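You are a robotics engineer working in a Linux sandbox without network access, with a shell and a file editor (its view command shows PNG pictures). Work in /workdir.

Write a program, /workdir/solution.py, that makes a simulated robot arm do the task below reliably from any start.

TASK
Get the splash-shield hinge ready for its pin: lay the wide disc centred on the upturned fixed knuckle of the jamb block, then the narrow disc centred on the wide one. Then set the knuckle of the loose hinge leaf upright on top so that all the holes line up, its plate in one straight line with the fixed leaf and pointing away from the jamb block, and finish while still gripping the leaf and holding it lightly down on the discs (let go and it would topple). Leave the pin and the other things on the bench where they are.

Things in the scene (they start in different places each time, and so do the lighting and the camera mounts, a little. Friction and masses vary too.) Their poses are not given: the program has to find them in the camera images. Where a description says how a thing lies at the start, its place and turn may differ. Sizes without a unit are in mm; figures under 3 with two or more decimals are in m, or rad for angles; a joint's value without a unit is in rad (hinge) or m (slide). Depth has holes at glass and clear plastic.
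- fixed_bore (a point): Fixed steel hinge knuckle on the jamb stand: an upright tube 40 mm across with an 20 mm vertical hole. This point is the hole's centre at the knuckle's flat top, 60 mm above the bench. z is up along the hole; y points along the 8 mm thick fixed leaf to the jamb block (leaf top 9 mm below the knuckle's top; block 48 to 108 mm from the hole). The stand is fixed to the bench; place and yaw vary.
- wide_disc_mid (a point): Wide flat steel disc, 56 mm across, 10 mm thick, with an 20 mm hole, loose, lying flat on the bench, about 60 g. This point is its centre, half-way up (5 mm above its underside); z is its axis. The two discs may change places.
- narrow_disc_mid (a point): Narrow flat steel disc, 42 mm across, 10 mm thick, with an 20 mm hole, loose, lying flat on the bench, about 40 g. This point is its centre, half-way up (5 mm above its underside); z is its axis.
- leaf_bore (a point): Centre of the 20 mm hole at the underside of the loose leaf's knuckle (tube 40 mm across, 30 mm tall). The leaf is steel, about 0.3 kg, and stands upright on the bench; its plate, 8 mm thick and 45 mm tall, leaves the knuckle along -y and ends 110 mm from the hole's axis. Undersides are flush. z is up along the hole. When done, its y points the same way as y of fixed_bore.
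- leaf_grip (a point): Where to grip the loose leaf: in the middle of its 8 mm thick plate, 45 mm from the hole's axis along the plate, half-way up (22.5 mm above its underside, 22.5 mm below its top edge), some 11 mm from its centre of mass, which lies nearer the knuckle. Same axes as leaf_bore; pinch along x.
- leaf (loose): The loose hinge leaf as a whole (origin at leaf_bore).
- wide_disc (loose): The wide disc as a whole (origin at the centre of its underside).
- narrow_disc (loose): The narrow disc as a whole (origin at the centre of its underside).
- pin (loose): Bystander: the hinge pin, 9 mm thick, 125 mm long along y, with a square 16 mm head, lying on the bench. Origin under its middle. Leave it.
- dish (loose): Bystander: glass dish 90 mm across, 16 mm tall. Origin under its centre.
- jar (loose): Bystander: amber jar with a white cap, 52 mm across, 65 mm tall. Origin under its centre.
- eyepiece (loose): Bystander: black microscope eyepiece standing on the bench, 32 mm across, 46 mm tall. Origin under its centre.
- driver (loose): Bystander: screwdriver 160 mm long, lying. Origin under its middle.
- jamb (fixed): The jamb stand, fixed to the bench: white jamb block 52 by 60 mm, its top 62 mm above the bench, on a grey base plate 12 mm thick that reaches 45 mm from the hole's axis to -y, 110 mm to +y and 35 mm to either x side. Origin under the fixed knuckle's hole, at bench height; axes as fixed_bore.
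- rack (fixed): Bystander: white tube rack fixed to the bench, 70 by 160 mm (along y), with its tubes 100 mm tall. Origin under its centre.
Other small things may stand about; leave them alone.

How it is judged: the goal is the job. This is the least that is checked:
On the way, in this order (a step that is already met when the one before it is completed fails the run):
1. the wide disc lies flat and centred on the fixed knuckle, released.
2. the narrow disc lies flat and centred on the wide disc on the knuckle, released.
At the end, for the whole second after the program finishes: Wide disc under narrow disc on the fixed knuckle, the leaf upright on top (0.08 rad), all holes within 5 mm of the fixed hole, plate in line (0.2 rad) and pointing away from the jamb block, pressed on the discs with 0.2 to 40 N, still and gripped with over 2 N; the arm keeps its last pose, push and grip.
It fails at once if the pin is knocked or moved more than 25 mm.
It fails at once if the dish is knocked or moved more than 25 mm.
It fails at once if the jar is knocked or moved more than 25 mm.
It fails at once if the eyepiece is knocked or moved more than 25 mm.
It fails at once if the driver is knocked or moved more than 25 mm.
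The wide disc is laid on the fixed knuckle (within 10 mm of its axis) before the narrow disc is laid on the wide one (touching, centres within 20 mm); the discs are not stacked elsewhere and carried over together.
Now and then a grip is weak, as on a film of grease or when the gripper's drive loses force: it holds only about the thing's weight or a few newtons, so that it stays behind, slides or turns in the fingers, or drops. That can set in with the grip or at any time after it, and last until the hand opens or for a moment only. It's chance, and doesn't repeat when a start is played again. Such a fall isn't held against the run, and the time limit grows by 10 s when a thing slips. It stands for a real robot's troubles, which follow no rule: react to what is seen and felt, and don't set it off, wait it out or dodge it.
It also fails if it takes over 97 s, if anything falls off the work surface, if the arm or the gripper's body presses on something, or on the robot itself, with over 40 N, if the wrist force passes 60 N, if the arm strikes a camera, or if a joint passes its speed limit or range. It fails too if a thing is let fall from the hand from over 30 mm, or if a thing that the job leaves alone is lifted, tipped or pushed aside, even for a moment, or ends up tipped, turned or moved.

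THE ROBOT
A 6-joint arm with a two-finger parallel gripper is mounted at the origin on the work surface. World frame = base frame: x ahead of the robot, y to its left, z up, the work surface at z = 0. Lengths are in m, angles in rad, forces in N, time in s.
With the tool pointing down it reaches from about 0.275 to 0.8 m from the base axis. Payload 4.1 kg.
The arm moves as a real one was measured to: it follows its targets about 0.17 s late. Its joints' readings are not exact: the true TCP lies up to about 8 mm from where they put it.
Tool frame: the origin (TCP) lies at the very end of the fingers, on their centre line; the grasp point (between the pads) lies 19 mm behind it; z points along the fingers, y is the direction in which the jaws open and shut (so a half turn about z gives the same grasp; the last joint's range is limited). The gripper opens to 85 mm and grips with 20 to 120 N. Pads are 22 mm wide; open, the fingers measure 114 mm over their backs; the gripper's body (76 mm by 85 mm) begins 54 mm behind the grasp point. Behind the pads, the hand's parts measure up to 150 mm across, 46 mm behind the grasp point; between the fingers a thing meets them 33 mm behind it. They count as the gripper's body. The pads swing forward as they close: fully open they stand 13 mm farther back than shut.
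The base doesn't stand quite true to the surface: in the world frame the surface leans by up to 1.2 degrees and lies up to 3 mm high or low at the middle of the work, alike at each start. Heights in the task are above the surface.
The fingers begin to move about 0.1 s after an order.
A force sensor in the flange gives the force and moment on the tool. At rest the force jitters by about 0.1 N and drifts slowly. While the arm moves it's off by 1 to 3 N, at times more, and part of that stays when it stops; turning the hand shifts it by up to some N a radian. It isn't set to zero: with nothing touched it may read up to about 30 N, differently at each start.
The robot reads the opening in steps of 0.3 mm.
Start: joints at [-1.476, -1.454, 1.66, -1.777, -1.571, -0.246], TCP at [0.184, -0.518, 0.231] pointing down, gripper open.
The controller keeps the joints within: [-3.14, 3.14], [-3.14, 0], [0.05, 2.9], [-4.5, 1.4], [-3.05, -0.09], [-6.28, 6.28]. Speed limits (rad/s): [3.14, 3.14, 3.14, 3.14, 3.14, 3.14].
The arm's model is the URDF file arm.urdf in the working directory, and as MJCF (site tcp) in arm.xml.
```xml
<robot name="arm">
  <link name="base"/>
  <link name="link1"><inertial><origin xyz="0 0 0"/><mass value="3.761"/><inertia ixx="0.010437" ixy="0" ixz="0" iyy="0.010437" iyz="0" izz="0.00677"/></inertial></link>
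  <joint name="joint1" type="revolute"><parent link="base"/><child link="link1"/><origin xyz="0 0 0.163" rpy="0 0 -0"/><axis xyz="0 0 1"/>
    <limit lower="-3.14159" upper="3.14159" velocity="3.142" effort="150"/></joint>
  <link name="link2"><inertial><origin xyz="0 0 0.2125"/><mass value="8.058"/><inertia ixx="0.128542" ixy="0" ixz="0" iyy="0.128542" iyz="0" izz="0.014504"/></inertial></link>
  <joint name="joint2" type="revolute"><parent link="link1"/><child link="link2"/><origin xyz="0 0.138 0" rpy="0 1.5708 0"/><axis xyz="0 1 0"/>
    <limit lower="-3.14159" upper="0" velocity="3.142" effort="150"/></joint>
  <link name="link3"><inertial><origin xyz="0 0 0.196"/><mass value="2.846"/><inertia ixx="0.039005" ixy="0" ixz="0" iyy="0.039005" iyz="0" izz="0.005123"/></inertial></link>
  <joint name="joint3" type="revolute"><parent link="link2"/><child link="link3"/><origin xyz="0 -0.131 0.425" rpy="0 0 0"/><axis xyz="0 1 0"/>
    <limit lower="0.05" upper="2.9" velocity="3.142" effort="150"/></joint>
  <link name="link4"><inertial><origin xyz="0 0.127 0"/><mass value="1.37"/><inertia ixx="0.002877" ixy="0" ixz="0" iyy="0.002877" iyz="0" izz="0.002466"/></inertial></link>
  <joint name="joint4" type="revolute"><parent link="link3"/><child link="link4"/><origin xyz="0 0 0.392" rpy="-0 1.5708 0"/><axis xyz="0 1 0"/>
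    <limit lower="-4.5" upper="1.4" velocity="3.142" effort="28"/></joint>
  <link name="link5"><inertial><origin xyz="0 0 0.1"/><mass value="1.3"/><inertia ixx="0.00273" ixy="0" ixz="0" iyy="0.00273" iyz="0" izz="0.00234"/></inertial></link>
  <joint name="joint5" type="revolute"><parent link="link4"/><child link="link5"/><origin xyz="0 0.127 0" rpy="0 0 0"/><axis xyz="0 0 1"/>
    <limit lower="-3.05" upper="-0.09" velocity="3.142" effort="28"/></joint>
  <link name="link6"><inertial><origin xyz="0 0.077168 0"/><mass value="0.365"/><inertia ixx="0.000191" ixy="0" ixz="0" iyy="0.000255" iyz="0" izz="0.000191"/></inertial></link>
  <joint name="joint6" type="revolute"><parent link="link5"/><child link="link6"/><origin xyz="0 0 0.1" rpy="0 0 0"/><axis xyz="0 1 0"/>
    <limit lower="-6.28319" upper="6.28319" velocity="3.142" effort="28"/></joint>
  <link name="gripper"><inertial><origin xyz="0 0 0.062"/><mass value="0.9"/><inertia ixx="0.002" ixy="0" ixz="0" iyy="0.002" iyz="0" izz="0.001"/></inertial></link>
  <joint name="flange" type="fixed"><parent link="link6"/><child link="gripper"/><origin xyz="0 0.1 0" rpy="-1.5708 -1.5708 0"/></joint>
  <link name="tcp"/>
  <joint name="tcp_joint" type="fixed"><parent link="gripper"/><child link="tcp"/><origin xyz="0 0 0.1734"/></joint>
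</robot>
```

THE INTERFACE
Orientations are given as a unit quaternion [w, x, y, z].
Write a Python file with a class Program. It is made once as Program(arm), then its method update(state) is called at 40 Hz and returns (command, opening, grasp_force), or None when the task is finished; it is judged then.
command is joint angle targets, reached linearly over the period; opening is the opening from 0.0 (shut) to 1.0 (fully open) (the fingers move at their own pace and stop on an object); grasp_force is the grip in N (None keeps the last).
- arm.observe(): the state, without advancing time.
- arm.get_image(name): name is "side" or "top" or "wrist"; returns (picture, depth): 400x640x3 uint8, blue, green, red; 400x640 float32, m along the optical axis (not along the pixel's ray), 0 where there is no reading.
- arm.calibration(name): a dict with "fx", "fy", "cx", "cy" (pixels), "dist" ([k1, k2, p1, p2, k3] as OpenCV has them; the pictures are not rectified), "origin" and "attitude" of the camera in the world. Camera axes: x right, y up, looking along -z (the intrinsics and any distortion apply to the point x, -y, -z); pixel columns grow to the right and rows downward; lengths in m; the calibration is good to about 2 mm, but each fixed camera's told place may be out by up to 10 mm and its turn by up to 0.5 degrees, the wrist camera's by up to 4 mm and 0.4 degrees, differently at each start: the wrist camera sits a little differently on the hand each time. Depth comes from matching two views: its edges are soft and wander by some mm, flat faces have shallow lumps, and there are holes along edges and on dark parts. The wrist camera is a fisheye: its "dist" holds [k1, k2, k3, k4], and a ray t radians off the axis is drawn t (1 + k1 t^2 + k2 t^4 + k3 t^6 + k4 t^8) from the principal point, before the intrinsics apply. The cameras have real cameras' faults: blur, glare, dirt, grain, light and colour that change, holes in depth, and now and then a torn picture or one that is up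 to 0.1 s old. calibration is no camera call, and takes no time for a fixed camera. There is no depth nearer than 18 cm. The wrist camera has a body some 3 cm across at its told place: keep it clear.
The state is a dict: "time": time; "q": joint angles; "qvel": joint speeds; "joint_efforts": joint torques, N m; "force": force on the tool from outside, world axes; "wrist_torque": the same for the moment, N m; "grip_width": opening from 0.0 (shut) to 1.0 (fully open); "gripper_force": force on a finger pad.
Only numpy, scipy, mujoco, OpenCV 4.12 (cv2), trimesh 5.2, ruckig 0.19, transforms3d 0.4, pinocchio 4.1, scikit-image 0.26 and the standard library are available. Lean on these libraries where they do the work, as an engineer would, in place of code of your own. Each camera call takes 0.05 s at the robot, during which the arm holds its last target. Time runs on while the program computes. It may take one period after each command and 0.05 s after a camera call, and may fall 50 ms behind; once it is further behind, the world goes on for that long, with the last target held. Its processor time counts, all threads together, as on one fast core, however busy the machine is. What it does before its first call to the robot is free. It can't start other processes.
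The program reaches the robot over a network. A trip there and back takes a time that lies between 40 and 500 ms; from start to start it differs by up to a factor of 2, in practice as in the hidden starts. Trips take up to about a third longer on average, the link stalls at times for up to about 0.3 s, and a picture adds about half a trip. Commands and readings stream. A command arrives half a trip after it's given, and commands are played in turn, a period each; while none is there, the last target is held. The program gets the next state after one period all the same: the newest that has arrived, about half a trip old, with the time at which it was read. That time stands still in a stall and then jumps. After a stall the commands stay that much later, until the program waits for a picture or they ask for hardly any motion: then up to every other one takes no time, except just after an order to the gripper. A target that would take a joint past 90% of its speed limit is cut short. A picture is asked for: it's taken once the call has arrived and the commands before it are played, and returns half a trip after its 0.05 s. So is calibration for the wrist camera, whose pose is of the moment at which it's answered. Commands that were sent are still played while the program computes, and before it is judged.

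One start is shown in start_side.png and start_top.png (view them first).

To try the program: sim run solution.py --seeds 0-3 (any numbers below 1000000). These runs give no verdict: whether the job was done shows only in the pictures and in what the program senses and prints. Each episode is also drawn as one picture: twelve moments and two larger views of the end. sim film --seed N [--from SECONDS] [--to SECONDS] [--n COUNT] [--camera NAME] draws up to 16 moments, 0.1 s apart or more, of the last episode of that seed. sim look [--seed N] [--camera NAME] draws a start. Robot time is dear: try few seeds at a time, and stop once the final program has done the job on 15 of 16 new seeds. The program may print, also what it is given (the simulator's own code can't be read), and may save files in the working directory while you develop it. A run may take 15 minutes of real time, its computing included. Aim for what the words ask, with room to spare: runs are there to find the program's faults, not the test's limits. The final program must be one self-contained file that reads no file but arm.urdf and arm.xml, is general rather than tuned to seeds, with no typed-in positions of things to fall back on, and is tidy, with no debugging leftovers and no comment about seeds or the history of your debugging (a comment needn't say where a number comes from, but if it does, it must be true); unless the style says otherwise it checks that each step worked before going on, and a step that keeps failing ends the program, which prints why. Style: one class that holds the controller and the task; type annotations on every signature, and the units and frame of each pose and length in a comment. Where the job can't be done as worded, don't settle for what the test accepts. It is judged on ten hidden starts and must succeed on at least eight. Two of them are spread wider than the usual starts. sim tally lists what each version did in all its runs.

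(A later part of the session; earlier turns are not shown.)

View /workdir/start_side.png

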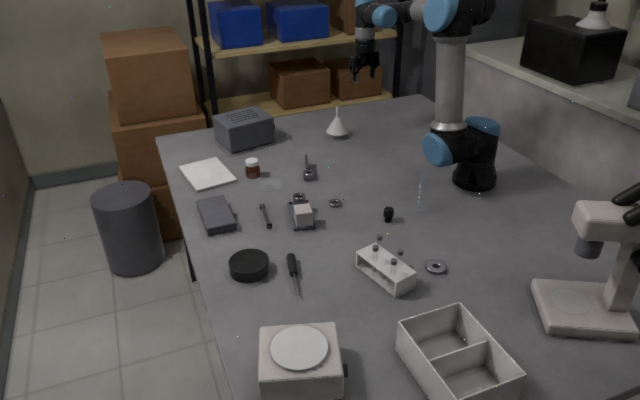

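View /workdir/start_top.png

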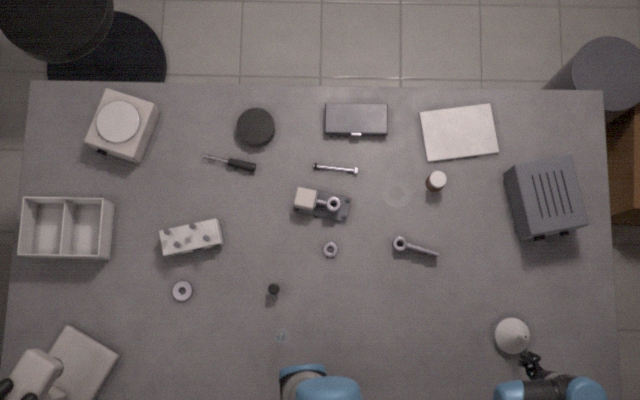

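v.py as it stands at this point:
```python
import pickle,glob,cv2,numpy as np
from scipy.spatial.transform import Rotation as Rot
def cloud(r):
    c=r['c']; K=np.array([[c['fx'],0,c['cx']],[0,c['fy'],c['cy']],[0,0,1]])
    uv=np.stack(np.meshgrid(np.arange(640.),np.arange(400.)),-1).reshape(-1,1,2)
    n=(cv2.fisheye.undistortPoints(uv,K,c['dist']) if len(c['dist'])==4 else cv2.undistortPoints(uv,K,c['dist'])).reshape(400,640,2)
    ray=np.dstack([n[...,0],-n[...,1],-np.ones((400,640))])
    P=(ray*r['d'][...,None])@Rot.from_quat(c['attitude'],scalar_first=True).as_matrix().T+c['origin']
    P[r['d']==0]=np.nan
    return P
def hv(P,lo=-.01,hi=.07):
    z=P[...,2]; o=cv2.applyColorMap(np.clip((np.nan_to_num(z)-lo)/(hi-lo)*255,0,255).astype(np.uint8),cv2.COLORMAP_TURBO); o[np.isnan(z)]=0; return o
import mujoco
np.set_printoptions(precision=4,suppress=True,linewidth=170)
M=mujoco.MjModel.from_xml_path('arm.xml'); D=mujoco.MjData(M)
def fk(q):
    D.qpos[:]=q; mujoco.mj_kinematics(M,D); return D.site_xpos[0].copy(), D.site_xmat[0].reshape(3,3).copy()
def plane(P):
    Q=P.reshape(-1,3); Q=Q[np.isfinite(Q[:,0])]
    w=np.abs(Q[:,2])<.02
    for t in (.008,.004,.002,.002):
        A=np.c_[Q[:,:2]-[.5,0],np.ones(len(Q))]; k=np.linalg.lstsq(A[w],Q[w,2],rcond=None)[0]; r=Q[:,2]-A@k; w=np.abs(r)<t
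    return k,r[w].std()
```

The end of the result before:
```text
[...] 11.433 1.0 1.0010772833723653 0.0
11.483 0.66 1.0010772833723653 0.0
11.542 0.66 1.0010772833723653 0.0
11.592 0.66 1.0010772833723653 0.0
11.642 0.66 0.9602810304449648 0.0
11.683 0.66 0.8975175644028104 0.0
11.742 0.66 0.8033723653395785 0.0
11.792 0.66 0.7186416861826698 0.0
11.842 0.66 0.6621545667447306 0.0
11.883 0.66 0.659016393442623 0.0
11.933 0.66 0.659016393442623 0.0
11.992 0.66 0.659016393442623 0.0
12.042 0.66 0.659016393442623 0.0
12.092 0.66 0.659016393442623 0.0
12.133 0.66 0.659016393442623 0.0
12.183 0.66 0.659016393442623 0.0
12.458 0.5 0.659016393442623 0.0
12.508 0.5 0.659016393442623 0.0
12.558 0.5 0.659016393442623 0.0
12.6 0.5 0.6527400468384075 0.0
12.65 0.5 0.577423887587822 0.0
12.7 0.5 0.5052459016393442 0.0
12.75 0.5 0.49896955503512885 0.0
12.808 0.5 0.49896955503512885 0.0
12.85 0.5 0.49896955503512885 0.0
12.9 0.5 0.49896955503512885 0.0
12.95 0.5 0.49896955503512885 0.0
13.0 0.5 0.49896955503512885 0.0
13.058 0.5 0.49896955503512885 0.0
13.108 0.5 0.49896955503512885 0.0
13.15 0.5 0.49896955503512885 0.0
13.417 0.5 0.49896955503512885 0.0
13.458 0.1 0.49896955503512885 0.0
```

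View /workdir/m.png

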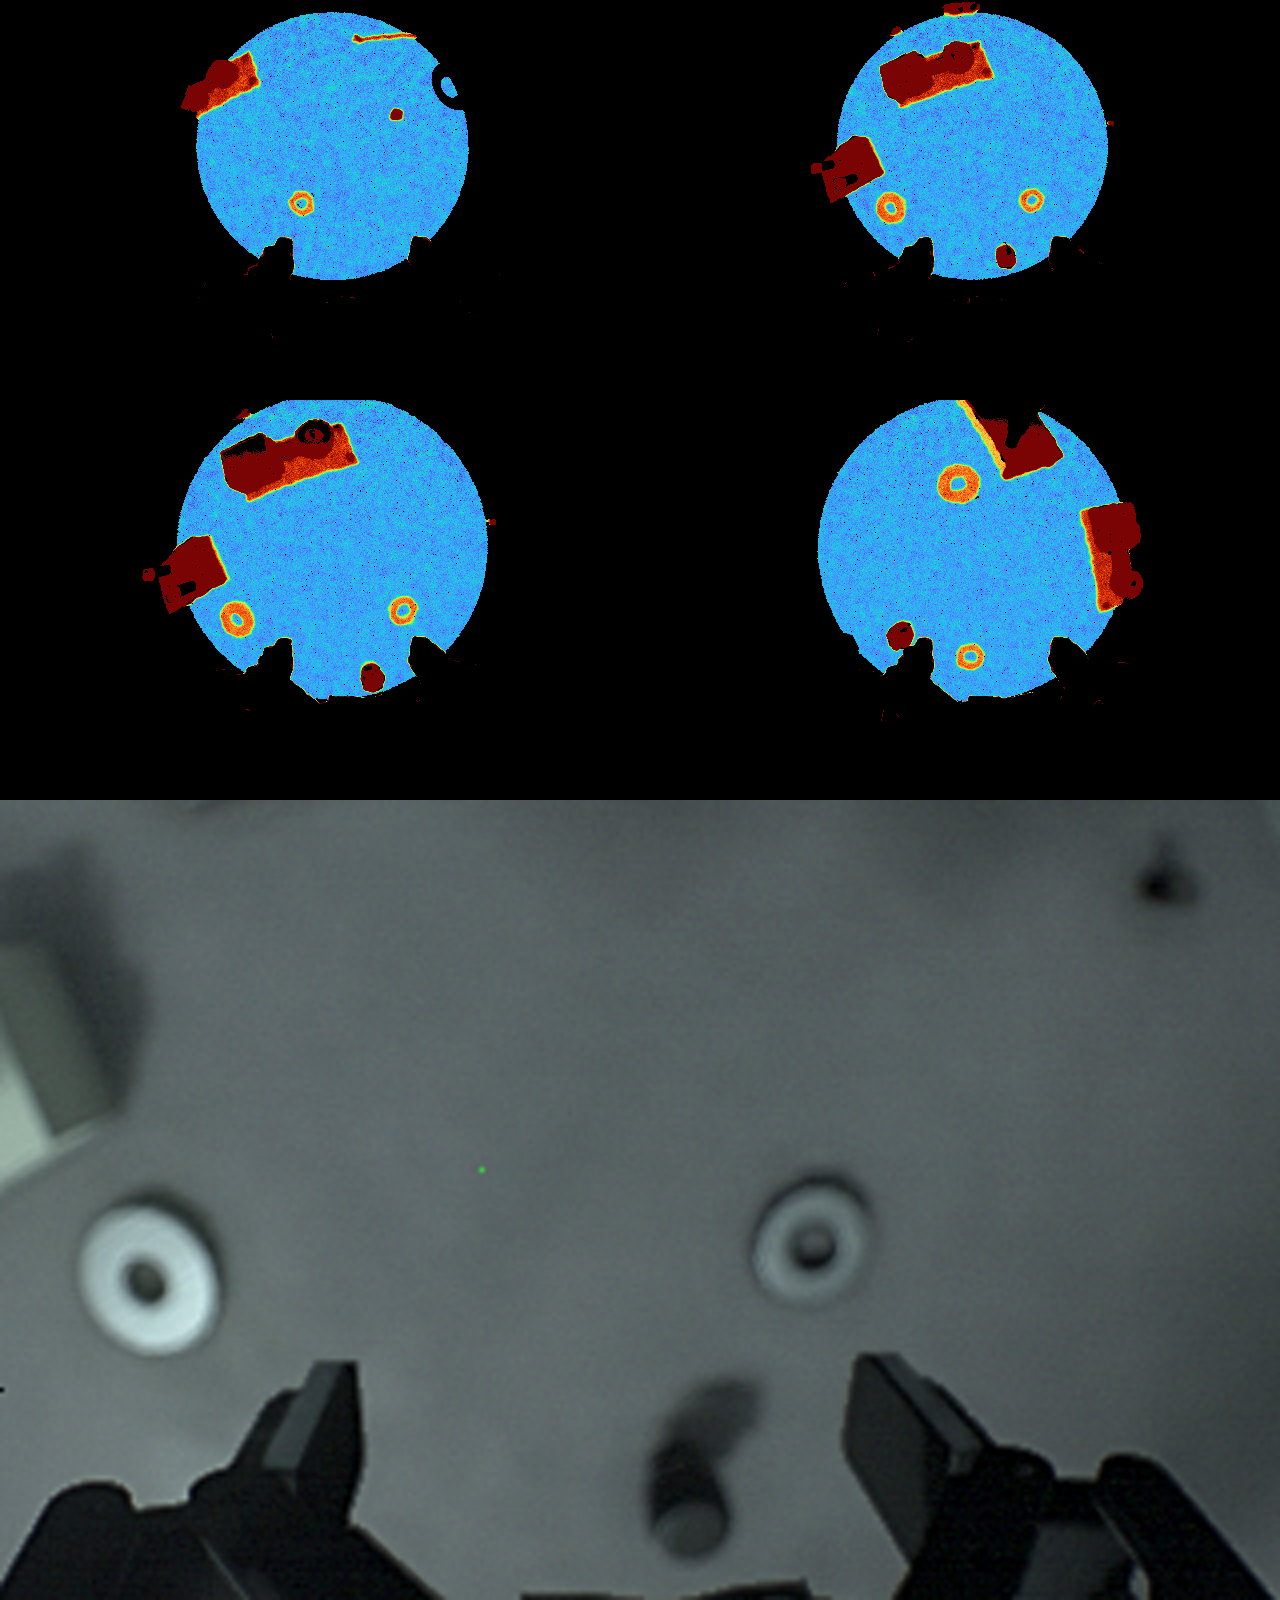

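```bash
cd /workdir; cat > t1.py <<'E'
from v import *
from scipy import ndimage as ni, optimize as op
rec,log=pickle.load(open(glob.glob('data/p0*')[0],'rb'))
def proj(r,X):
    c=r['c']; K=np.array([[c['fx'],0,c['cx']],[0,c['fy'],c['cy']],[0,0,1]])
    L=(X.reshape(-1,3)-c['origin'])@Rot.from_quat(c['attitude'],scalar_first=True).as_matrix()*[1,-1,-1]
    return cv2.fisheye.distortPoints((L[:,:2]/L[:,2:]).reshape(-1,1,2),K,c['dist']).reshape(X.shape[:-1]+(2,)).astype(np.float32)
rows=[]
for i in range(8,15):
    r=rec[i]; c=r['c']; P=cloud(r); Q=P.copy(); Q[np.linalg.norm(P[...,:2]-c['origin'][:2],axis=2)>.25]=np.nan
    k,s=plane(Q); H=P[...,2]-((P[...,0]-.5)*k[0]+P[...,1]*k[1]+k[2])
    w=(np.abs(H-.01)<.003)&(np.linalg.norm(P[...,:2]-[.475,.32],axis=2)<.06)
    c0=np.array([.4785,.3195]) if 0 else np.median(P[w][:,:2],axis=0)
    g=np.arange(-80,81)*.0005; X,Y=np.meshgrid(g+c0[0],g+c0[1]); uv=proj(r,np.dstack([X,Y,(X-.5)*k[0]+Y*k[1]+k[2]+.01]))
    Hf=H.copy(); bad=np.isnan(H); idx=ni.distance_transform_edt(bad,return_distances=False,return_indices=True); Hf=H[tuple(idx)]
    h=cv2.remap(Hf.astype(np.float32),uv,None,cv2.INTER_LINEAR); im=cv2.remap(r['im'],uv,None,cv2.INTER_CUBIC)
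    def res(p):
        rr=np.hypot(X-p[0],Y-p[1]); return (p[2]*(1/(1+np.exp((rr-p[3])/.001)))/(1+np.exp((.01-rr)/.001))-h)[np.hypot(X-c0[0],Y-c0[1])<.036]
    p=op.least_squares(res,[*c0,.01,.028],x_scale=.001).x
    gr=ni.gaussian_gradient_magnitude(im.mean(2),1.5); a=np.linspace(0,6.283,90)
    def sc(p):
        return -sum(np.sqrt(ni.map_coordinates(gr,[(p[1]+R*np.sin(a)-c0[1])/.0005+80,(p[0]+R*np.cos(a)-c0[0])/.0005+80],order=1)).mean()*R for R in(.028,.01))
    p2=op.minimize(sc,p[:2],method='Nelder-Mead',options=dict(initial_simplex=p[:2]+np.array([[0,0],[.001,0],[0,.001]]),xatol=1e-5,fatol=1e-7)).x
    print(i,p*1e3,p2*1e3)
    rows.append(np.vstack([im,hv(np.dstack([h,h,h]),-.004,.014)]))
cv2.imwrite('m.png',np.hstack(rows))
# cylinder height from side view
r=[x for x in rec if x['n']=='side'][0]; c=r['c']; R=Rot.from_quat(c['attitude'],scalar_first=True).as_matrix()
def ray(u,v): return R@[(u-c['cx'])/c['fx'],-(v-c['cy'])/c['fy'],-1]
d=ray(427,208); b=c['origin']-d*c['origin'][2]/d[2]; d=ray(430,172); t=np.linalg.norm((b-c['origin'])[:2])/np.linalg.norm(d[:2]); print(b,c['origin']+t*d)
E
python3 t1.py
```

View /workdir/m.png

```text
8 [471.3704 308.6614   9.9904  28.4445] [471.5207 309.0165]
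9 [471.8818 308.4173  10.1695  28.3295] [471.6242 308.807 ]
10 [469.6011 302.0846  10.1403  27.8673] [468.4504 302.5006]
11 [469.3634 302.1043  10.2216  27.7201] [468.5367 302.5418]
12 [469.6626 301.9732  10.2213  27.8429] [468.5596 302.4989]
13 [469.4774 301.9569  10.2279  27.7708] [468.6026 302.4861]
14 [469.5268 302.1803  10.1901  27.8345] [468.625  302.5588]
[0.2608 0.0731 0.    ] [0.2622 0.0721 0.1313]
```

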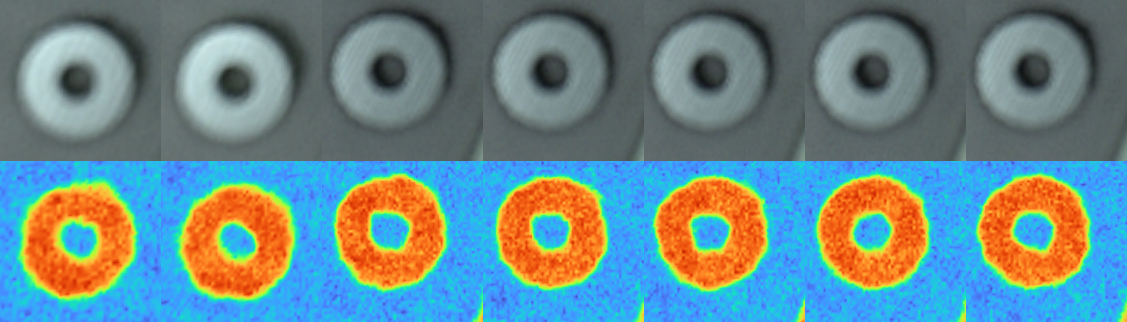

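```bash
cd /workdir; cat > solution.py <<'E'
"""Stack two discs and the loose leaf on the fixed hinge knuckle, guided by the wrist camera.

Lengths are in m, angles in rad, forces in N and times in s. "World" is the base frame as the
joint readings give it. A height or level is measured from the bench along its normal.

A pose is [x, y, z, tilt about x, tilt about y, yaw] in the world, with its own z axis up; the yaw
is applied first. A part's pose lies at the centre of the top of its hole, with y as in the task.
The hand's pose lies at the TCP, with x as the tool's x (the camera's side) and the jaws along y.
"""
from typing import Any, Callable, Generator, Optional

import cv2
import mujoco
import numpy as np
import ruckig
from scipy import ndimage, optimize, special
from scipy.spatial.transform import Rotation

Array = np.ndarray
View = dict[str, Any]
Steps = Generator[None, None, Any]  # yields once per control period

PERIOD = 0.025  # s
FLIP = np.diag([1.0, -1.0, -1.0])  # turns hand axes (z up) into tool axes (z down)

# Parts, m: radius round the hole, and thickness along it.
RADIUS = {"jamb": 0.020, "wide disc": 0.028, "narrow disc": 0.021, "leaf": 0.020}
THICKNESS = {"jamb": 0.060, "wide disc": 0.010, "narrow disc": 0.010, "leaf": 0.030}
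SEAT = {"wide disc": 0.060, "narrow disc": 0.070, "leaf": 0.080}  # m, underside's height when stacked
HOLE_RADIUS = 0.010  # m
PLATE_THICKNESS = 0.008  # m
# What adjoins the ring, seen from above: (half width, y from, y to), m in the part's frame.
ARMS = {"jamb": [(0.004, 0.015, 0.048), (0.026, 0.048, 0.108)], "leaf": [(0.004, -0.110, -0.015)]}
LEAF_GRIP = 0.042  # m along the plate from the hole's axis

# Gripper, m.
STROKE = 0.085
FINGER_LINK = 0.057  # length of the link on which a pad swings
JAW_MARGIN = 0.016  # extra opening round a disc
TIP_GAP = {"wide disc": 0.002, "narrow disc": 0.002, "leaf": 0.006}  # fingertips above the underside
GRIP_FORCE = {"wide disc": 40.0, "narrow disc": 40.0, "leaf": 100.0}  # N

# Viewpoints and heights, m.
SURVEY = [(0.56, -0.22), (0.56, 0.04), (0.54, 0.30)]  # world x, y of the camera: covers the reach
SURVEY_HEIGHT = 0.23  # of the TCP
TRAVEL_HEIGHT = 0.15  # of the TCP
LOOK_RANGE = 0.215  # from the camera down to a part's top
MAP_CENTRE = (0.56, 0.02)  # world x, y
MAP_HALF = (0.32, 0.56)  # along world x, y
MAP_CELL = 0.003

TOUCH_FORCE = 4.0  # N
PRESS_FORCE = 6.0  # N
CENTRED = 0.002  # m, a disc further than this from the fixed hole is laid again
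ATTEMPTS = 4


class Program:
    """The controller and the task. Motions are generators that update() steps through."""

    def __init__(self, arm: Any) -> None:
        self.arm = arm
        self.model = mujoco.MjModel.from_xml_path("arm.xml")
        self.data = mujoco.MjData(self.model)
        self.state = arm.observe()
        self.joints = np.array(self.state["q"])  # commanded, rad
        self.opening = STROKE  # commanded, m
        self.grip = GRIP_FORCE["wide disc"]  # commanded, N
        tcp, tool = self._forward(self.joints)
        self.hand = np.r_[tcp, Rotation.from_matrix(tool @ FLIP).as_euler("zxy")[[1, 2, 0]]]  # commanded

        lens = arm.calibration("wrist")
        self.intrinsics = np.array([[lens["fx"], 0, lens["cx"]], [0, lens["fy"], lens["cy"]], [0, 0, 1]])
        self.distortion = np.asarray(lens["dist"], float)
        attitude = Rotation.from_quat(lens["attitude"], scalar_first=True).as_matrix()
        self.camera_place = FLIP @ tool.T @ (lens["origin"] - tcp)  # m, hand frame
        self.camera_axes = FLIP @ tool.T @ attitude @ FLIP  # OpenCV's camera axes in the hand frame
        pixels = np.stack(np.meshgrid(np.arange(640.0), np.arange(400.0)), axis=-1)
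        rays = cv2.fisheye.undistortPoints(pixels.reshape(-1, 1, 2), self.intrinsics, self.distortion)
        self.rays = np.dstack([rays.reshape(400, 640, 2), np.ones((400, 640))]).astype(np.float32)
        self.rays[np.hypot(pixels[..., 0] - lens["cx"], pixels[..., 1] - lens["cy"]) > 1.05 * lens["fx"]] = np.nan

        self.views: list[View] = []  # the latest survey
        self.parts: dict[str, Array] = {}  # poses where last seen
        self.obstacles = np.empty((0, 3))  # world x, y and the height that may be occupied, m
        self.bench_touched = False
        self.task = self._run()

    def update(self, state: dict[str, Any]) -> Optional[tuple[Array, float, float]]:
        self.state = state
        try:
            next(self.task)
        except StopIteration:
            return None
        except RuntimeError as reason:
            self._say(f"stopped: {reason}")
            return None
        return self.joints, self.opening / STROKE, self.grip

    def _say(self, text: str) -> None:
        print(f"{self.state['time']:5.1f} s  {text}")

    # ---- The task ----

    def _run(self) -> Steps:
        yield from self._survey()
        for name in RADIUS:
            found = self._find(name, self.views)
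            if found is None:
                raise RuntimeError(f"the {name} is not to be seen")
            self.parts[name] = found
        self._map_obstacles()
        yield from self._calibrate_on_knuckle()
        self._map_obstacles()
        yield from self._lay_disc("wide disc")
        yield from self._lay_disc("narrow disc")
        yield from self._set_leaf()

    def _survey(self) -> Steps:
        self.views = []
        for x, y in SURVEY:
            above = np.array([x, y, SURVEY_HEIGHT, 0.0, 0.0, self._near_yaw(-np.pi / 2)])
            yield from self._move(self._shift(above, *-self.camera_place[:2], 0.0))
            self.views.append((yield from self._look()))

    def _calibrate_on_knuckle(self) -> Steps:
        """See the fixed knuckle with the hand turned both ways: the camera's offset changes sign."""
        seen = []
        for turn in (-np.pi / 2, np.pi / 2):
            pose = yield from self._inspect("jamb", self.parts["jamb"], self.parts["jamb"][5] + turn)
            if pose is None:
                raise RuntimeError("the fixed knuckle can't be made out from close by")
            seen.append(pose)
            self.parts["jamb"] = pose
        error = self._axes(self.hand).T @ (seen[1] - seen[0])[:3] / 2  # m, hand frame
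        if np.linalg.norm(error) > 0.012:
            raise RuntimeError("the two views of the fixed knuckle disagree")
        error[2] = 0.0
        self.camera_place -= error
        self.parts["jamb"][:3] -= self._axes(self.hand) @ error
        self._say(f"camera offset {np.round(error[:2] * 1e3, 1)} mm")

    def _lay_disc(self, name: str) -> Steps:
        for _ in range(ATTEMPTS):
            yield from self._locate(name)
            if not (yield from self._pick(name)) or not (yield from self._carry(name)):
                yield from self._let_go(name)
                continue
            yield from self._let_go(name)
            seat = self._seated(name)
            pose = yield from self._inspect(name, seat, seat[5] + np.pi / 2, SEAT[name])
            if pose is None:
                self._say(f"the {name} is not on the stack")
                continue
            self.parts[name] = pose
            miss = (pose - seat)[:3]
            self._say(f"{name} laid, off by {np.round(miss * 1e3, 1)} mm")
            if np.linalg.norm(miss[:2]) < CENTRED:
                return
        raise RuntimeError(f"the {name} could not be laid on the stack")

    def _set_leaf(self) -> Steps:
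        for _ in range(ATTEMPTS):
            yield from self._locate("leaf")
            if (yield from self._pick("leaf")) and (yield from self._carry("leaf")):
                yield from self._wait(2.0)
                self._say("done")
                return
            yield from self._let_go("leaf")
        raise RuntimeError("the leaf could not be set on the discs")

    def _seated(self, name: str) -> Array:
        """The pose that a part has in the finished stack."""
        return self._shift(self.parts["jamb"], 0.0, 0.0, SEAT[name] + THICKNESS[name] - THICKNESS["jamb"])

    def _locate(self, name: str) -> Steps:
        """Measure a part from close by, and search the bench if it isn't where it was."""
        for searched in (False, True):
            guess = self.parts[name]
            pose = yield from self._inspect(name, guess, self._grasp_yaw(name, guess))
            if pose is not None:
                self.parts[name] = pose
                return
            if not searched:
                yield from self._move(np.r_[self.hand[:2], SURVEY_HEIGHT, self.hand[3:]])
                yield from self._survey()
                found = self._find(name, self.views)
                if found is None:
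                    break
                self.parts[name] = found
                self._map_obstacles()
        raise RuntimeError(f"the {name} is lost")

    def _grasp_pose(self, name: str, part: Array, yaw: float) -> Array:
        """The hand's pose when it grips a part that has the given pose."""
        along = -LEAF_GRIP if name == "leaf" else 0.0
        drop = THICKNESS[name] - TIP_GAP[name] + self._tip_setback(self._grip_size(name))
        return np.r_[self._shift(part, 0.0, along, -drop)[:5], self._near_yaw(yaw)]

    def _pick(self, name: str) -> Steps:
        part = self.parts[name]
        grasp = self._grasp_pose(name, part, part[5] + np.pi / 2 if name == "leaf" else self.hand[5])
        self.opening, self.grip = self._open_size(name), GRIP_FORCE[name]
        yield from self._move(self._shift(grasp, 0.0, 0.0, self.hand[2] - grasp[2]))
        if not self.bench_touched:
            grasp = yield from self._calibrate_on_bench(name, grasp)
        yield from self._move(grasp, speed=0.2)
        yield from self._settle()
        self.opening = 0.0
        yield from self._wait(1.5, lambda: self.state["gripper_force"] > 0.8 * self.grip)
        yield from self._wait(0.1)
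        self._say(f"{name} gripped at {self._width() * 1e3:.1f} mm, {self.state['gripper_force']:.0f} N")
        return self._holding(name)

    def _calibrate_on_bench(self, name: str, grasp: Array) -> Steps:
        """Touch the bench beside the part to learn the camera's height on the hand; return the grasp corrected."""
        sink = TIP_GAP[name] + self._tip_setback(self.opening) - self._tip_setback(self._grip_size(name))
        expected = self._shift(grasp, 0.0, 0.0, -sink)
        yield from self._move(self._shift(expected, 0.0, 0.0, 0.007), speed=0.2)
        travel = yield from self._touch(0.015)
        if travel is None:
            raise RuntimeError("the bench is not felt where it is seen")
        error = 0.007 - travel  # m, the bench lies this much higher than seen
        self.camera_place[2] += error
        for pose in self.parts.values():
            pose[2] += error
        self.bench_touched = True
        self._say(f"bench felt {error * 1e3:+.1f} mm from where it is seen")
        return self._shift(grasp, 0.0, 0.0, error)

    def _carry(self, name: str) -> Steps:
        """Bring the gripped part over the stack and lower it until it touches; False if that fails."""
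        seat = self._seated(name)
        goal = self._grasp_pose(name, seat, seat[5] + np.pi / 2)
        reach = 0.09 if name == "leaf" else 0.06  # m round the TCP
        rise = max(self._tallest(self.hand, goal, reach) + 0.008 - SEAT[name], 0.015)
        above = self._shift(goal, 0.0, 0.0, rise)

        def lost() -> bool:
            return not self._holding(name)

        yield from self._look()
        for pose, speed in ((self._shift(self.hand, 0.0, 0.0, above[2] - self.hand[2]), 0.25), (above, 0.3),
                            (self._shift(goal, 0.0, 0.0, 0.003), 0.15)):
            yield from self._move(pose, speed, lost)
            if lost():
                self._say(f"the {name} slipped out")
                return False
            yield from self._look()
        travel = yield from self._touch(0.007)
        self._say(f"{name} touched after {travel}")
        yield from self._look()
        return travel is not None and not lost()

    def _let_go(self, name: str) -> Steps:
        self.opening = self._open_size(name)
        yield from self._wait(1.5, lambda: self._width() > self.opening - 0.002)

    # ---- Gripper ----

    def _width(self) -> float:
        """The measured opening, m."""
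        return self.state["grip_width"] * STROKE

    @staticmethod
    def _grip_size(name: str) -> float:
        return PLATE_THICKNESS if name == "leaf" else 2 * RADIUS[name]

    def _open_size(self, name: str) -> float:
        return self._grip_size(name) + JAW_MARGIN * (1.5 if name == "leaf" else 1.0)

    def _holding(self, name: str) -> bool:
        return abs(self._width() - self._grip_size(name)) < 0.003

    @staticmethod
    def _tip_setback(opening: float) -> float:
        """How far behind the TCP the fingertips stand at an opening, m."""
        return FINGER_LINK - np.sqrt(FINGER_LINK**2 - (0.85 * opening / 2) ** 2)

    # ---- Clearance ----

    def _map_obstacles(self) -> None:
        """Carve away the space that the survey sees through. Glass and hidden places remain."""
        cells = self._grid(MAP_CENTRE, MAP_HALF, MAP_CELL).reshape(-1, 2)
        ceiling = np.zeros(len(cells))
        left = np.arange(len(cells))
        for level in np.arange(0.005, 0.14, 0.01):
            for view in self.views:
                left = left[~(self._slice(view, cells[left], level) < level - 0.001)]
            ceiling[left] = level + 0.01
        self.obstacles = np.c_[cells, ceiling][ceiling > 0]

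    def _tallest(self, start: Array, end: Array, reach: float) -> float:
        """The greatest obstacle height within reach (m) of the line between two poses, m."""
        line = (end - start)[:2]
        offset = self.obstacles[:, :2] - start[:2]
        along = np.clip(offset @ line / max(line @ line, 1e-9), 0.0, 1.0)
        near = np.linalg.norm(offset - np.outer(along, line), axis=1) < reach
        return self.obstacles[near, 2].max(initial=0.0)

    def _grasp_yaw(self, name: str, part: Array) -> float:
        """The hand's yaw for a grasp: clear of the neighbours, with little turning."""
        if name == "leaf":
            return part[5] + np.pi / 2
        offset = self.obstacles[:, :2] - part[:2]
        distance = np.linalg.norm(offset, axis=1)
        near = (distance < 0.12) & ((distance > RADIUS[name] + 0.007) | (self.obstacles[:, 2] > part[2] + 0.02))
        offset, ceiling = offset[near], self.obstacles[near, 2] - (part[2] - THICKNESS[name])
        jaw = self._open_size(name) / 2
        # The hand as boxes: centre x, half x, half y, underside above the fingertips; m, hand frame.
        boxes = [(0.0, 0.012, jaw + 0.015, 0.0), (0.0, 0.02, jaw + 0.03, 0.025), (0.0, 0.02, 0.075, 0.045),
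                 (0.0, 0.042, 0.045, 0.065), (0.068, 0.02, 0.04, 0.115)]

        def merit(turn: float) -> float:
            local = offset @ Rotation.from_euler("z", usual + turn).as_matrix()[:2, :2]
            gaps = [np.linalg.norm(np.maximum(np.abs(local[ceiling > z] - (x, 0.0)) - (dx, dy), 0.0), axis=1)
                    for x, dx, dy, z in boxes]
            gaps = np.concatenate(gaps)
            return gaps.min(initial=0.02) - 1e-4 * np.sum(gaps == 0) - 0.002 * abs(turn)

        usual = self.parts["jamb"][5] + np.pi / 2
        return usual + max(np.radians(np.arange(-120, 121, 10)), key=merit)

    # ---- Vision ----

    def _look(self) -> Steps:
        """Take a wrist picture at rest, as the height above the bench of what each pixel sees."""
        yield from self._settle()
        _, depth = self.arm.get_image("wrist")
        tcp, tool = self._forward(self.arm.observe()["q"])
        axes = tool @ FLIP
        points = (self.rays * np.where(depth > 0, depth, np.nan)[..., None]) @ (axes @ self.camera_axes).T.astype(np.float32)
        sample = points[::4, ::4].reshape(-1, 3)  # m from the camera, world axes
        sample = sample[np.hypot(sample[:, 0], sample[:, 1]) < 0.3]
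        basis = np.c_[sample[:, :2], np.ones(len(sample))]
        plane = np.array([0.0, 0.0, -(tcp + axes @ self.camera_place)[2]])  # z = a x + b y + c
        for band in (0.02, 0.008, 0.004, 0.002, 0.002):
            on_bench = np.abs(sample[:, 2] - basis @ plane) < band
            plane = np.linalg.lstsq(basis[on_bench], sample[on_bench, 2], rcond=None)[0]
        height = (points[..., 2] - points[..., :2] @ plane[:2] - plane[2]).astype(np.float32)
        gap, nearest = ndimage.distance_transform_edt(np.isnan(height), return_indices=True)
        height = np.where(gap < 1.5, height[tuple(nearest)], np.nan)
        yield
        return {"tcp": tcp, "axes": axes, "plane": plane, "height": height}

    def _lift_onto(self, view: View, places: Array, level: float) -> Array:
        """World points at a height above the bench of a view, for world x, y."""
        camera = view["tcp"] + view["axes"] @ self.camera_place
        z = (places - camera[:2]) @ view["plane"][:2] + view["plane"][2] + camera[2] + level
        return np.concatenate([places, z[..., None]], axis=-1)

    def _slice(self, view: View, places: Array, level: float) -> Array:
        """The height seen along the ray through each world x, y at a level; NaN where none is."""
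        points = self._lift_onto(view, places.reshape(-1, 2), level)
        local = ((points - view["tcp"]) @ view["axes"] - self.camera_place) @ self.camera_axes
        rays = local[:, None, :2] / np.maximum(local[:, None, 2:], 1e-3)
        pixels = cv2.fisheye.distortPoints(rays, self.intrinsics, self.distortion)[:, 0]
        seen = ndimage.map_coordinates(view["height"], pixels.T[::-1], order=1, cval=np.nan)
        return seen.reshape(places.shape[:-1])

    @staticmethod
    def _grid(centre: Any, half: Any, cell: float) -> Array:
        """A grid of x, y about a centre, m; the first index runs along x."""
        spans = [c + cell * np.arange(-round(h / cell), round(h / cell) + 1) for c, h in zip(centre, half)]
        return np.stack(np.meshgrid(*spans, indexing="ij"), axis=-1)

    def _part_pose(self, view: View, place: Array, level: float, yaw: float) -> Array:
        return np.r_[self._lift_onto(view, place, level), view["plane"][1], -view["plane"][0], yaw]

    def _outline(self, name: str, yaw: float) -> Array:
        """A part's outline from above on the map's cells, with the hole's axis in the middle."""
        half = 0.12 if name in ARMS else RADIUS[name] + 0.008
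        local = self._grid((0.0, 0.0), (half, half), MAP_CELL) @ Rotation.from_euler("z", yaw).as_matrix()[:2, :2]
        x, y = local[..., 0], local[..., 1]
        inside = np.minimum(RADIUS[name] - np.hypot(x, y), np.hypot(x, y) - HOLE_RADIUS)
        for width, start, end in ARMS.get(name, []):
            inside = np.maximum(inside, np.minimum(width - np.abs(x), np.minimum(y - start, end - y)))
        return np.where(inside > -0.010, np.clip(0.5 + inside / MAP_CELL, 0.0, 1.0), np.nan)

    def _find(self, name: str, views: list[View]) -> Optional[Array]:
        """The rough pose of a part on the bench, from its outline at its own height."""
        level, low, high = {"jamb": (0.06, 0.036, 0.07), "leaf": (0.036, 0.015, 0.05)}.get(name, (0.01, 0.005, 0.014))
        cells = self._grid(MAP_CENTRE, MAP_HALF, MAP_CELL)
        cameras = np.array([view["tcp"] + view["axes"] @ self.camera_place for view in views])
        slices = np.array([self._slice(view, cells, level) for view in views])
        ranges = np.linalg.norm(cells - cameras[:, None, None, :2], axis=-1) + np.isnan(slices)
        nearest = ranges.argmin(axis=0)
        seen = np.take_along_axis(slices, nearest[None], axis=0)[0]
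        filled, empty = ((seen > low) & (seen < high)).astype(np.float32), (seen <= low).astype(np.float32)
        best, pose = 0.0, None
        for yaw in np.radians(np.arange(0, 360, 5)) if name in ARMS else [0.0]:
            outline = self._outline(name, yaw)
            body, margin = np.nan_to_num(outline), np.nan_to_num(1.0 - outline)
            score = cv2.filter2D(filled, -1, body / body.sum()) * cv2.filter2D(empty, -1, margin / margin.sum())
            peak = np.unravel_index(score.argmax(), score.shape)
            if score[peak] > best:
                best, pose = score[peak], self._part_pose(views[nearest[peak]], cells[peak], THICKNESS[name], yaw)
        self._say(f"{name}: {best:.2f} {np.round(pose, 3)}")
        return pose if best > 0.5 else None

    def _inspect(self, name: str, guess: Array, yaw: float, base: float = 0.0) -> Steps:
        """Look straight down a part's hole and measure its pose. It should stand at height base (m)."""
        over = np.r_[guess[:5], self._near_yaw(yaw)]
        spot = self._shift(over, *((0.0, 0.0, LOOK_RANGE) - self.camera_place))
        spot[2] = max(spot[2], min(self._tallest(spot, spot, 0.07) + 0.015, TRAVEL_HEIGHT))
        yield from self._travel(spot)
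        view = yield from self._look()
        return self._measure(name, view, guess, base + THICKNESS[name])

    def _measure(self, name: str, view: View, guess: Array, level: float) -> Optional[Array]:
        """Fit a part's ring, with its top at a level, near a guessed pose. None if it isn't there."""
        radius = RADIUS[name]
        step = {"jamb": 0.048, "wide disc": 0.01 if level < 0.05 else 0.06}.get(name, THICKNESS[name])
        cells = self._grid(guess[:2], (0.045, 0.045), 0.001).reshape(-1, 2)
        seen = self._slice(view, cells, level)
        cells, seen = cells[np.isfinite(seen)], seen[np.isfinite(seen)]
        filled = np.clip((seen - level + step) / step, 0.0, 1.0)
        along = np.array([-np.sin(guess[5]), np.cos(guess[5])])

        def misfit(centre: Array, blur: float, used: Array) -> Array:
            r = np.linalg.norm(cells[used] - centre, axis=1)
            return special.expit((radius - r) / blur) * special.expit((r - HOLE_RADIUS) / blur) - filled[used]

        centre = guess[:2]
        for blur, rim in ((0.002, 0.012), (0.001, 0.005), (0.001, 0.005)):
            offset = cells - centre
            r = np.linalg.norm(offset, axis=1)
            used = r < radius + rim
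            if name in ARMS:
                used &= (np.abs(offset @ (along[1], -along[0])) > 0.009) | (r < 0.015)
            if used.sum() < 600:
                return None
            fit = optimize.least_squares(misfit, centre, args=(blur, used), x_scale=0.001, max_nfev=15)
            centre = fit.x
        r = np.linalg.norm(cells - centre, axis=1)
        face = np.abs(r - (radius + HOLE_RADIUS) / 2) < 0.002
        rms, top = np.sqrt(np.mean(fit.fun**2)), np.median(seen[face])
        self._say(f"{name}: rms {rms:.2f} top {top * 1e3:.1f} at {np.round(centre * 1e3, 1)}")
        if rms > 0.25 or abs(top - level) > 0.004:
            return None
        yaw = guess[5]
        if name in ARMS:
            width, start, end = ARMS[name][-1]
            local = self._grid((0.0, (start + end) / 2), (width + 0.02, (end - start) / 2), 0.001).reshape(-1, 2)
            local = local[np.abs(local[:, 1]) > radius + 0.01]
            seen = self._slice(view, centre + local @ Rotation.from_euler("z", yaw).as_matrix()[:2, :2].T, level)
            arm = local[np.abs(seen - level - (0.01 if name == "leaf" else 0.0)) < 0.015]
            if len(arm) < 200:
                return None
            yaw -= np.arctan(arm[:, 0].mean() / arm[:, 1].mean())
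        return self._part_pose(view, centre, level, yaw)

    # ---- Motion ----

    @staticmethod
    def _axes(pose: Array) -> Array:
        return Rotation.from_euler("zxy", pose[[5, 3, 4]]).as_matrix()

    def _shift(self, pose: Array, x: float, y: float, z: float) -> Array:
        """A pose moved along its own axes, m."""
        return np.r_[pose[:3] + self._axes(pose) @ (x, y, z), pose[3:]]

    def _near_yaw(self, yaw: float) -> float:
        """The equivalent yaw nearest to the hand's that keeps the last joint within its range."""
        options = (yaw + np.pi) % (2 * np.pi) - np.pi + 2 * np.pi * np.array([-1, 0, 1])
        return min(options[np.abs(options) < 1.4 * np.pi], key=lambda option: abs(option - self.hand[5]))

    def _forward(self, joints: Array) -> tuple[Array, Array]:
        """The TCP's place (m) and the tool's axes in the world."""
        self.data.qpos[:] = joints
        mujoco.mj_kinematics(self.model, self.data)
        site = self.data.site("tcp")
        return site.xpos.copy(), site.xmat.reshape(3, 3).copy()

    def _command(self, pose: Array) -> None:
        """Set the joint targets for a hand pose close to the last one."""
        goal, joints, jacobian = self._axes(pose) @ FLIP, self.joints.copy(), np.zeros((6, 6))
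        for _ in range(3):
            tcp, tool = self._forward(joints)
            error = np.r_[pose[:3] - tcp, Rotation.from_matrix(goal @ tool.T).as_rotvec()]
            mujoco.mj_comPos(self.model, self.data)
            mujoco.mj_jacSite(self.model, self.data, jacobian[:3], jacobian[3:], self.model.site("tcp").id)
            joints += np.linalg.solve(jacobian, error)
        low, high = self.model.jnt_range.T
        if np.abs(error).max() > 1e-3 or np.any(joints < low) or np.any(joints > high):
            raise RuntimeError(f"{np.round(pose[:3], 3)} is out of reach")
        self.joints, self.hand = joints, pose

    def _move(self, goal: Array, speed: float = 0.45, abort: Optional[Callable[[], bool]] = None) -> Steps:
        """Move the hand along a straight line at up to speed (m/s)."""
        start = self.hand
        length = max(np.linalg.norm((goal - start)[:3]), np.abs((goal - start)[3:]).max() * speed / 2.0, 1e-6)
        request, profile = ruckig.InputParameter(1), ruckig.Trajectory(1)
        request.target_position = [length]
        request.max_velocity, request.max_acceleration, request.max_jerk = [speed], [4 * speed], [30 * speed]
        ruckig.Ruckig(1).calculate(request, profile)
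        for time in np.arange(PERIOD, profile.duration + PERIOD, PERIOD):
            if abort is not None and abort():
                return
            self._command(start + (goal - start) * profile.at_time(min(time, profile.duration))[0][0] / length)
            yield

    def _travel(self, goal: Array) -> Steps:
        """Move the empty hand to a pose, over whatever stands between."""
        z = max(min(self._tallest(self.hand, goal, 0.08) + 0.02, TRAVEL_HEIGHT), 0.095)
        if self.hand[2] < z:
            yield from self._move(self._shift(self.hand, 0.0, 0.0, z - self.hand[2]))
        if goal[2] < z:
            yield from self._move(self._shift(goal, 0.0, 0.0, z - goal[2]))
        yield from self._move(goal)

    def _wait(self, duration: float, done: Optional[Callable[[], bool]] = None) -> Steps:
        for _ in range(round(duration / PERIOD)):
            if done is not None and done():
                return
            yield

    def _settle(self) -> Steps:
        yield from self._wait(1.5, lambda: np.abs(self.state["q"] - self.joints).max() < 4e-4)

    def _touch(self, limit: float) -> Steps:
        """Lower the hand until it meets something. Return how far that was (m), or None beyond limit."""
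        yield from self._settle()
        start, up = self.hand, self._axes(self.hand)[:, 2]
        readings = []
        for _ in range(4):
            readings.append(self.state["force"] @ up)
            yield
        tare, sent = np.mean(readings), 0.0
        for _ in range(400):
            reached = (start[:3] - self._forward(self.state["q"])[0]) @ up
            if self.state["force"] @ up - tare > TOUCH_FORCE:
                self._command(self._shift(start, 0.0, 0.0, -reached))
                return reached
            if reached > limit:
                break
            sent = min(sent + 0.006 * PERIOD, reached + 0.0012)
            self._command(self._shift(start, 0.0, 0.0, -sent))
            yield
        return None
E
cat > dbg.py <<'E'

import pickle, os, time as _t
_Base = Program
class _Arm:
    def __init__(s, a): s.a=a; s.rec=[]; s.p=None
    def observe(s): return s.a.observe()
    def calibration(s,n): s.c=s.a.calibration(n); return s.c
    def get_image(s,n):
        im,d=s.a.get_image(n); s.rec.append(dict(im=im,d=d,st=s.a.observe(),cam=s.p.camera_place.copy(),hand=s.p.hand.copy(),parts={k:v.copy() for k,v in s.p.parts.items()})); return im,d
class Program(_Base):
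    def __init__(s, arm):
        a=_Arm(arm); a.p=s; s.log=[]; s.said=[]; super().__init__(a); print('cam',s.camera_place)
    def _say(s,t): s.said.append((s.state['time'],t)); super()._say(t)
    def update(s, st):
        try: r=super().update(st)
        except Exception:
            import traceback; print(traceback.format_exc()); r=None
        s.log.append((st,s.hand.copy(),s.opening))
        if r is None or st['time']>106:
            f=f'data/r{int(_t.time())%1000000}_{os.getpid()}.pkl'; print('saved',f)
            pickle.dump(dict(rec=s.arm.rec,log=s.log,c=s.arm.c,said=s.said,obs=s.obstacles),open(f,'wb')); return None
        return r
E
cat > t2.py <<'E'
from v import *
import solution as S, time
rec,log=pickle.load(open(glob.glob('data/p0*')[0],'rb'))
class A:
    r=rec[5]
    def observe(s): return s.r['st']
    def calibration(s,n): return s.r['c']
    def get_image(s,n): return s.r['im'],s.r['d']
a=A(); p=S.Program(a)
def run(g):
    try:
        while 1: next(g)
    except StopIteration as e: return e.value
V={}
for i in range(6,12):
    a.r=rec[i]; t=time.process_time(); V[i]=run(p._look()); print(time.process_time()-t)
p.views=[V[6],V[7],V[8]]
for n in S.RADIUS:
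    t=time.process_time(); p.parts[n]=p._find(n,p.views); print(time.process_time()-t)
t=time.process_time(); p._map_obstacles();print(time.process_time()-t)
for n,i in (('wide disc',10),('narrow disc',9),('jamb',8),('leaf',6)):
    t=time.process_time(); print(p._measure(n,V[i],p.parts[n],S.THICKNESS[n]),time.process_time()-t, n!='jamb' and p._grasp_yaw(n,p.parts[n]))
im=np.zeros((220,380)); o=p.obstacles; im[np.round((.89-o[:,0])/.003).astype(int),np.round((.585-o[:,1])/.003).astype(int)]=o[:,2]
cv2.imwrite('m.png',cv2.resize(hv(np.dstack([im]*3),0,.15),None,fx=3,fy=3,interpolation=0))
E
OMP_NUM_THREADS=1 python3 t2.py
```

View /workdir/m.png

```text
0.03626753700000007
0.030825573999999856
0.03146573399999997
0.02181548000000011
0.026494292000000197
0.02394702999999998
  1.0 s  jamb: 0.73 [ 0.695  0.182  0.062 -0.01  -0.01   0.262]
1.2044071570000001
  1.0 s  wide disc: 0.86 [ 0.473  0.308  0.009 -0.01  -0.01   0.   ]
0.060250686999999914
  1.0 s  narrow disc: 0.83 [ 0.479  0.068  0.011 -0.013 -0.011  0.   ]
0.05838936600000011
  1.0 s  leaf: 0.61 [ 0.611 -0.28   0.038 -0.018 -0.009  6.109]
1.150625261
0.079969556
  1.0 s  wide disc: rms 0.09 top 10.0 at [469.6 302.1]
[ 0.4696  0.3021  0.0083 -0.0139 -0.0108  0.    ] 0.03315184400000026 0.9599310885968811
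  1.0 s  narrow disc: rms 0.10 top 10.0 at [479.6  69.3]
[ 0.4796  0.0693  0.0114 -0.0094 -0.0104  0.    ] 0.024850429999999868 1.832595714594046
  1.0 s  jamb: rms 0.30 top 59.9 at [697.5 181.2]
None 0.03168269399999968 False
  1.0 s  leaf: rms 0.26 top 30.1 at [ 614. -280.]
None 0.02951943400000001 7.67944870877505
```

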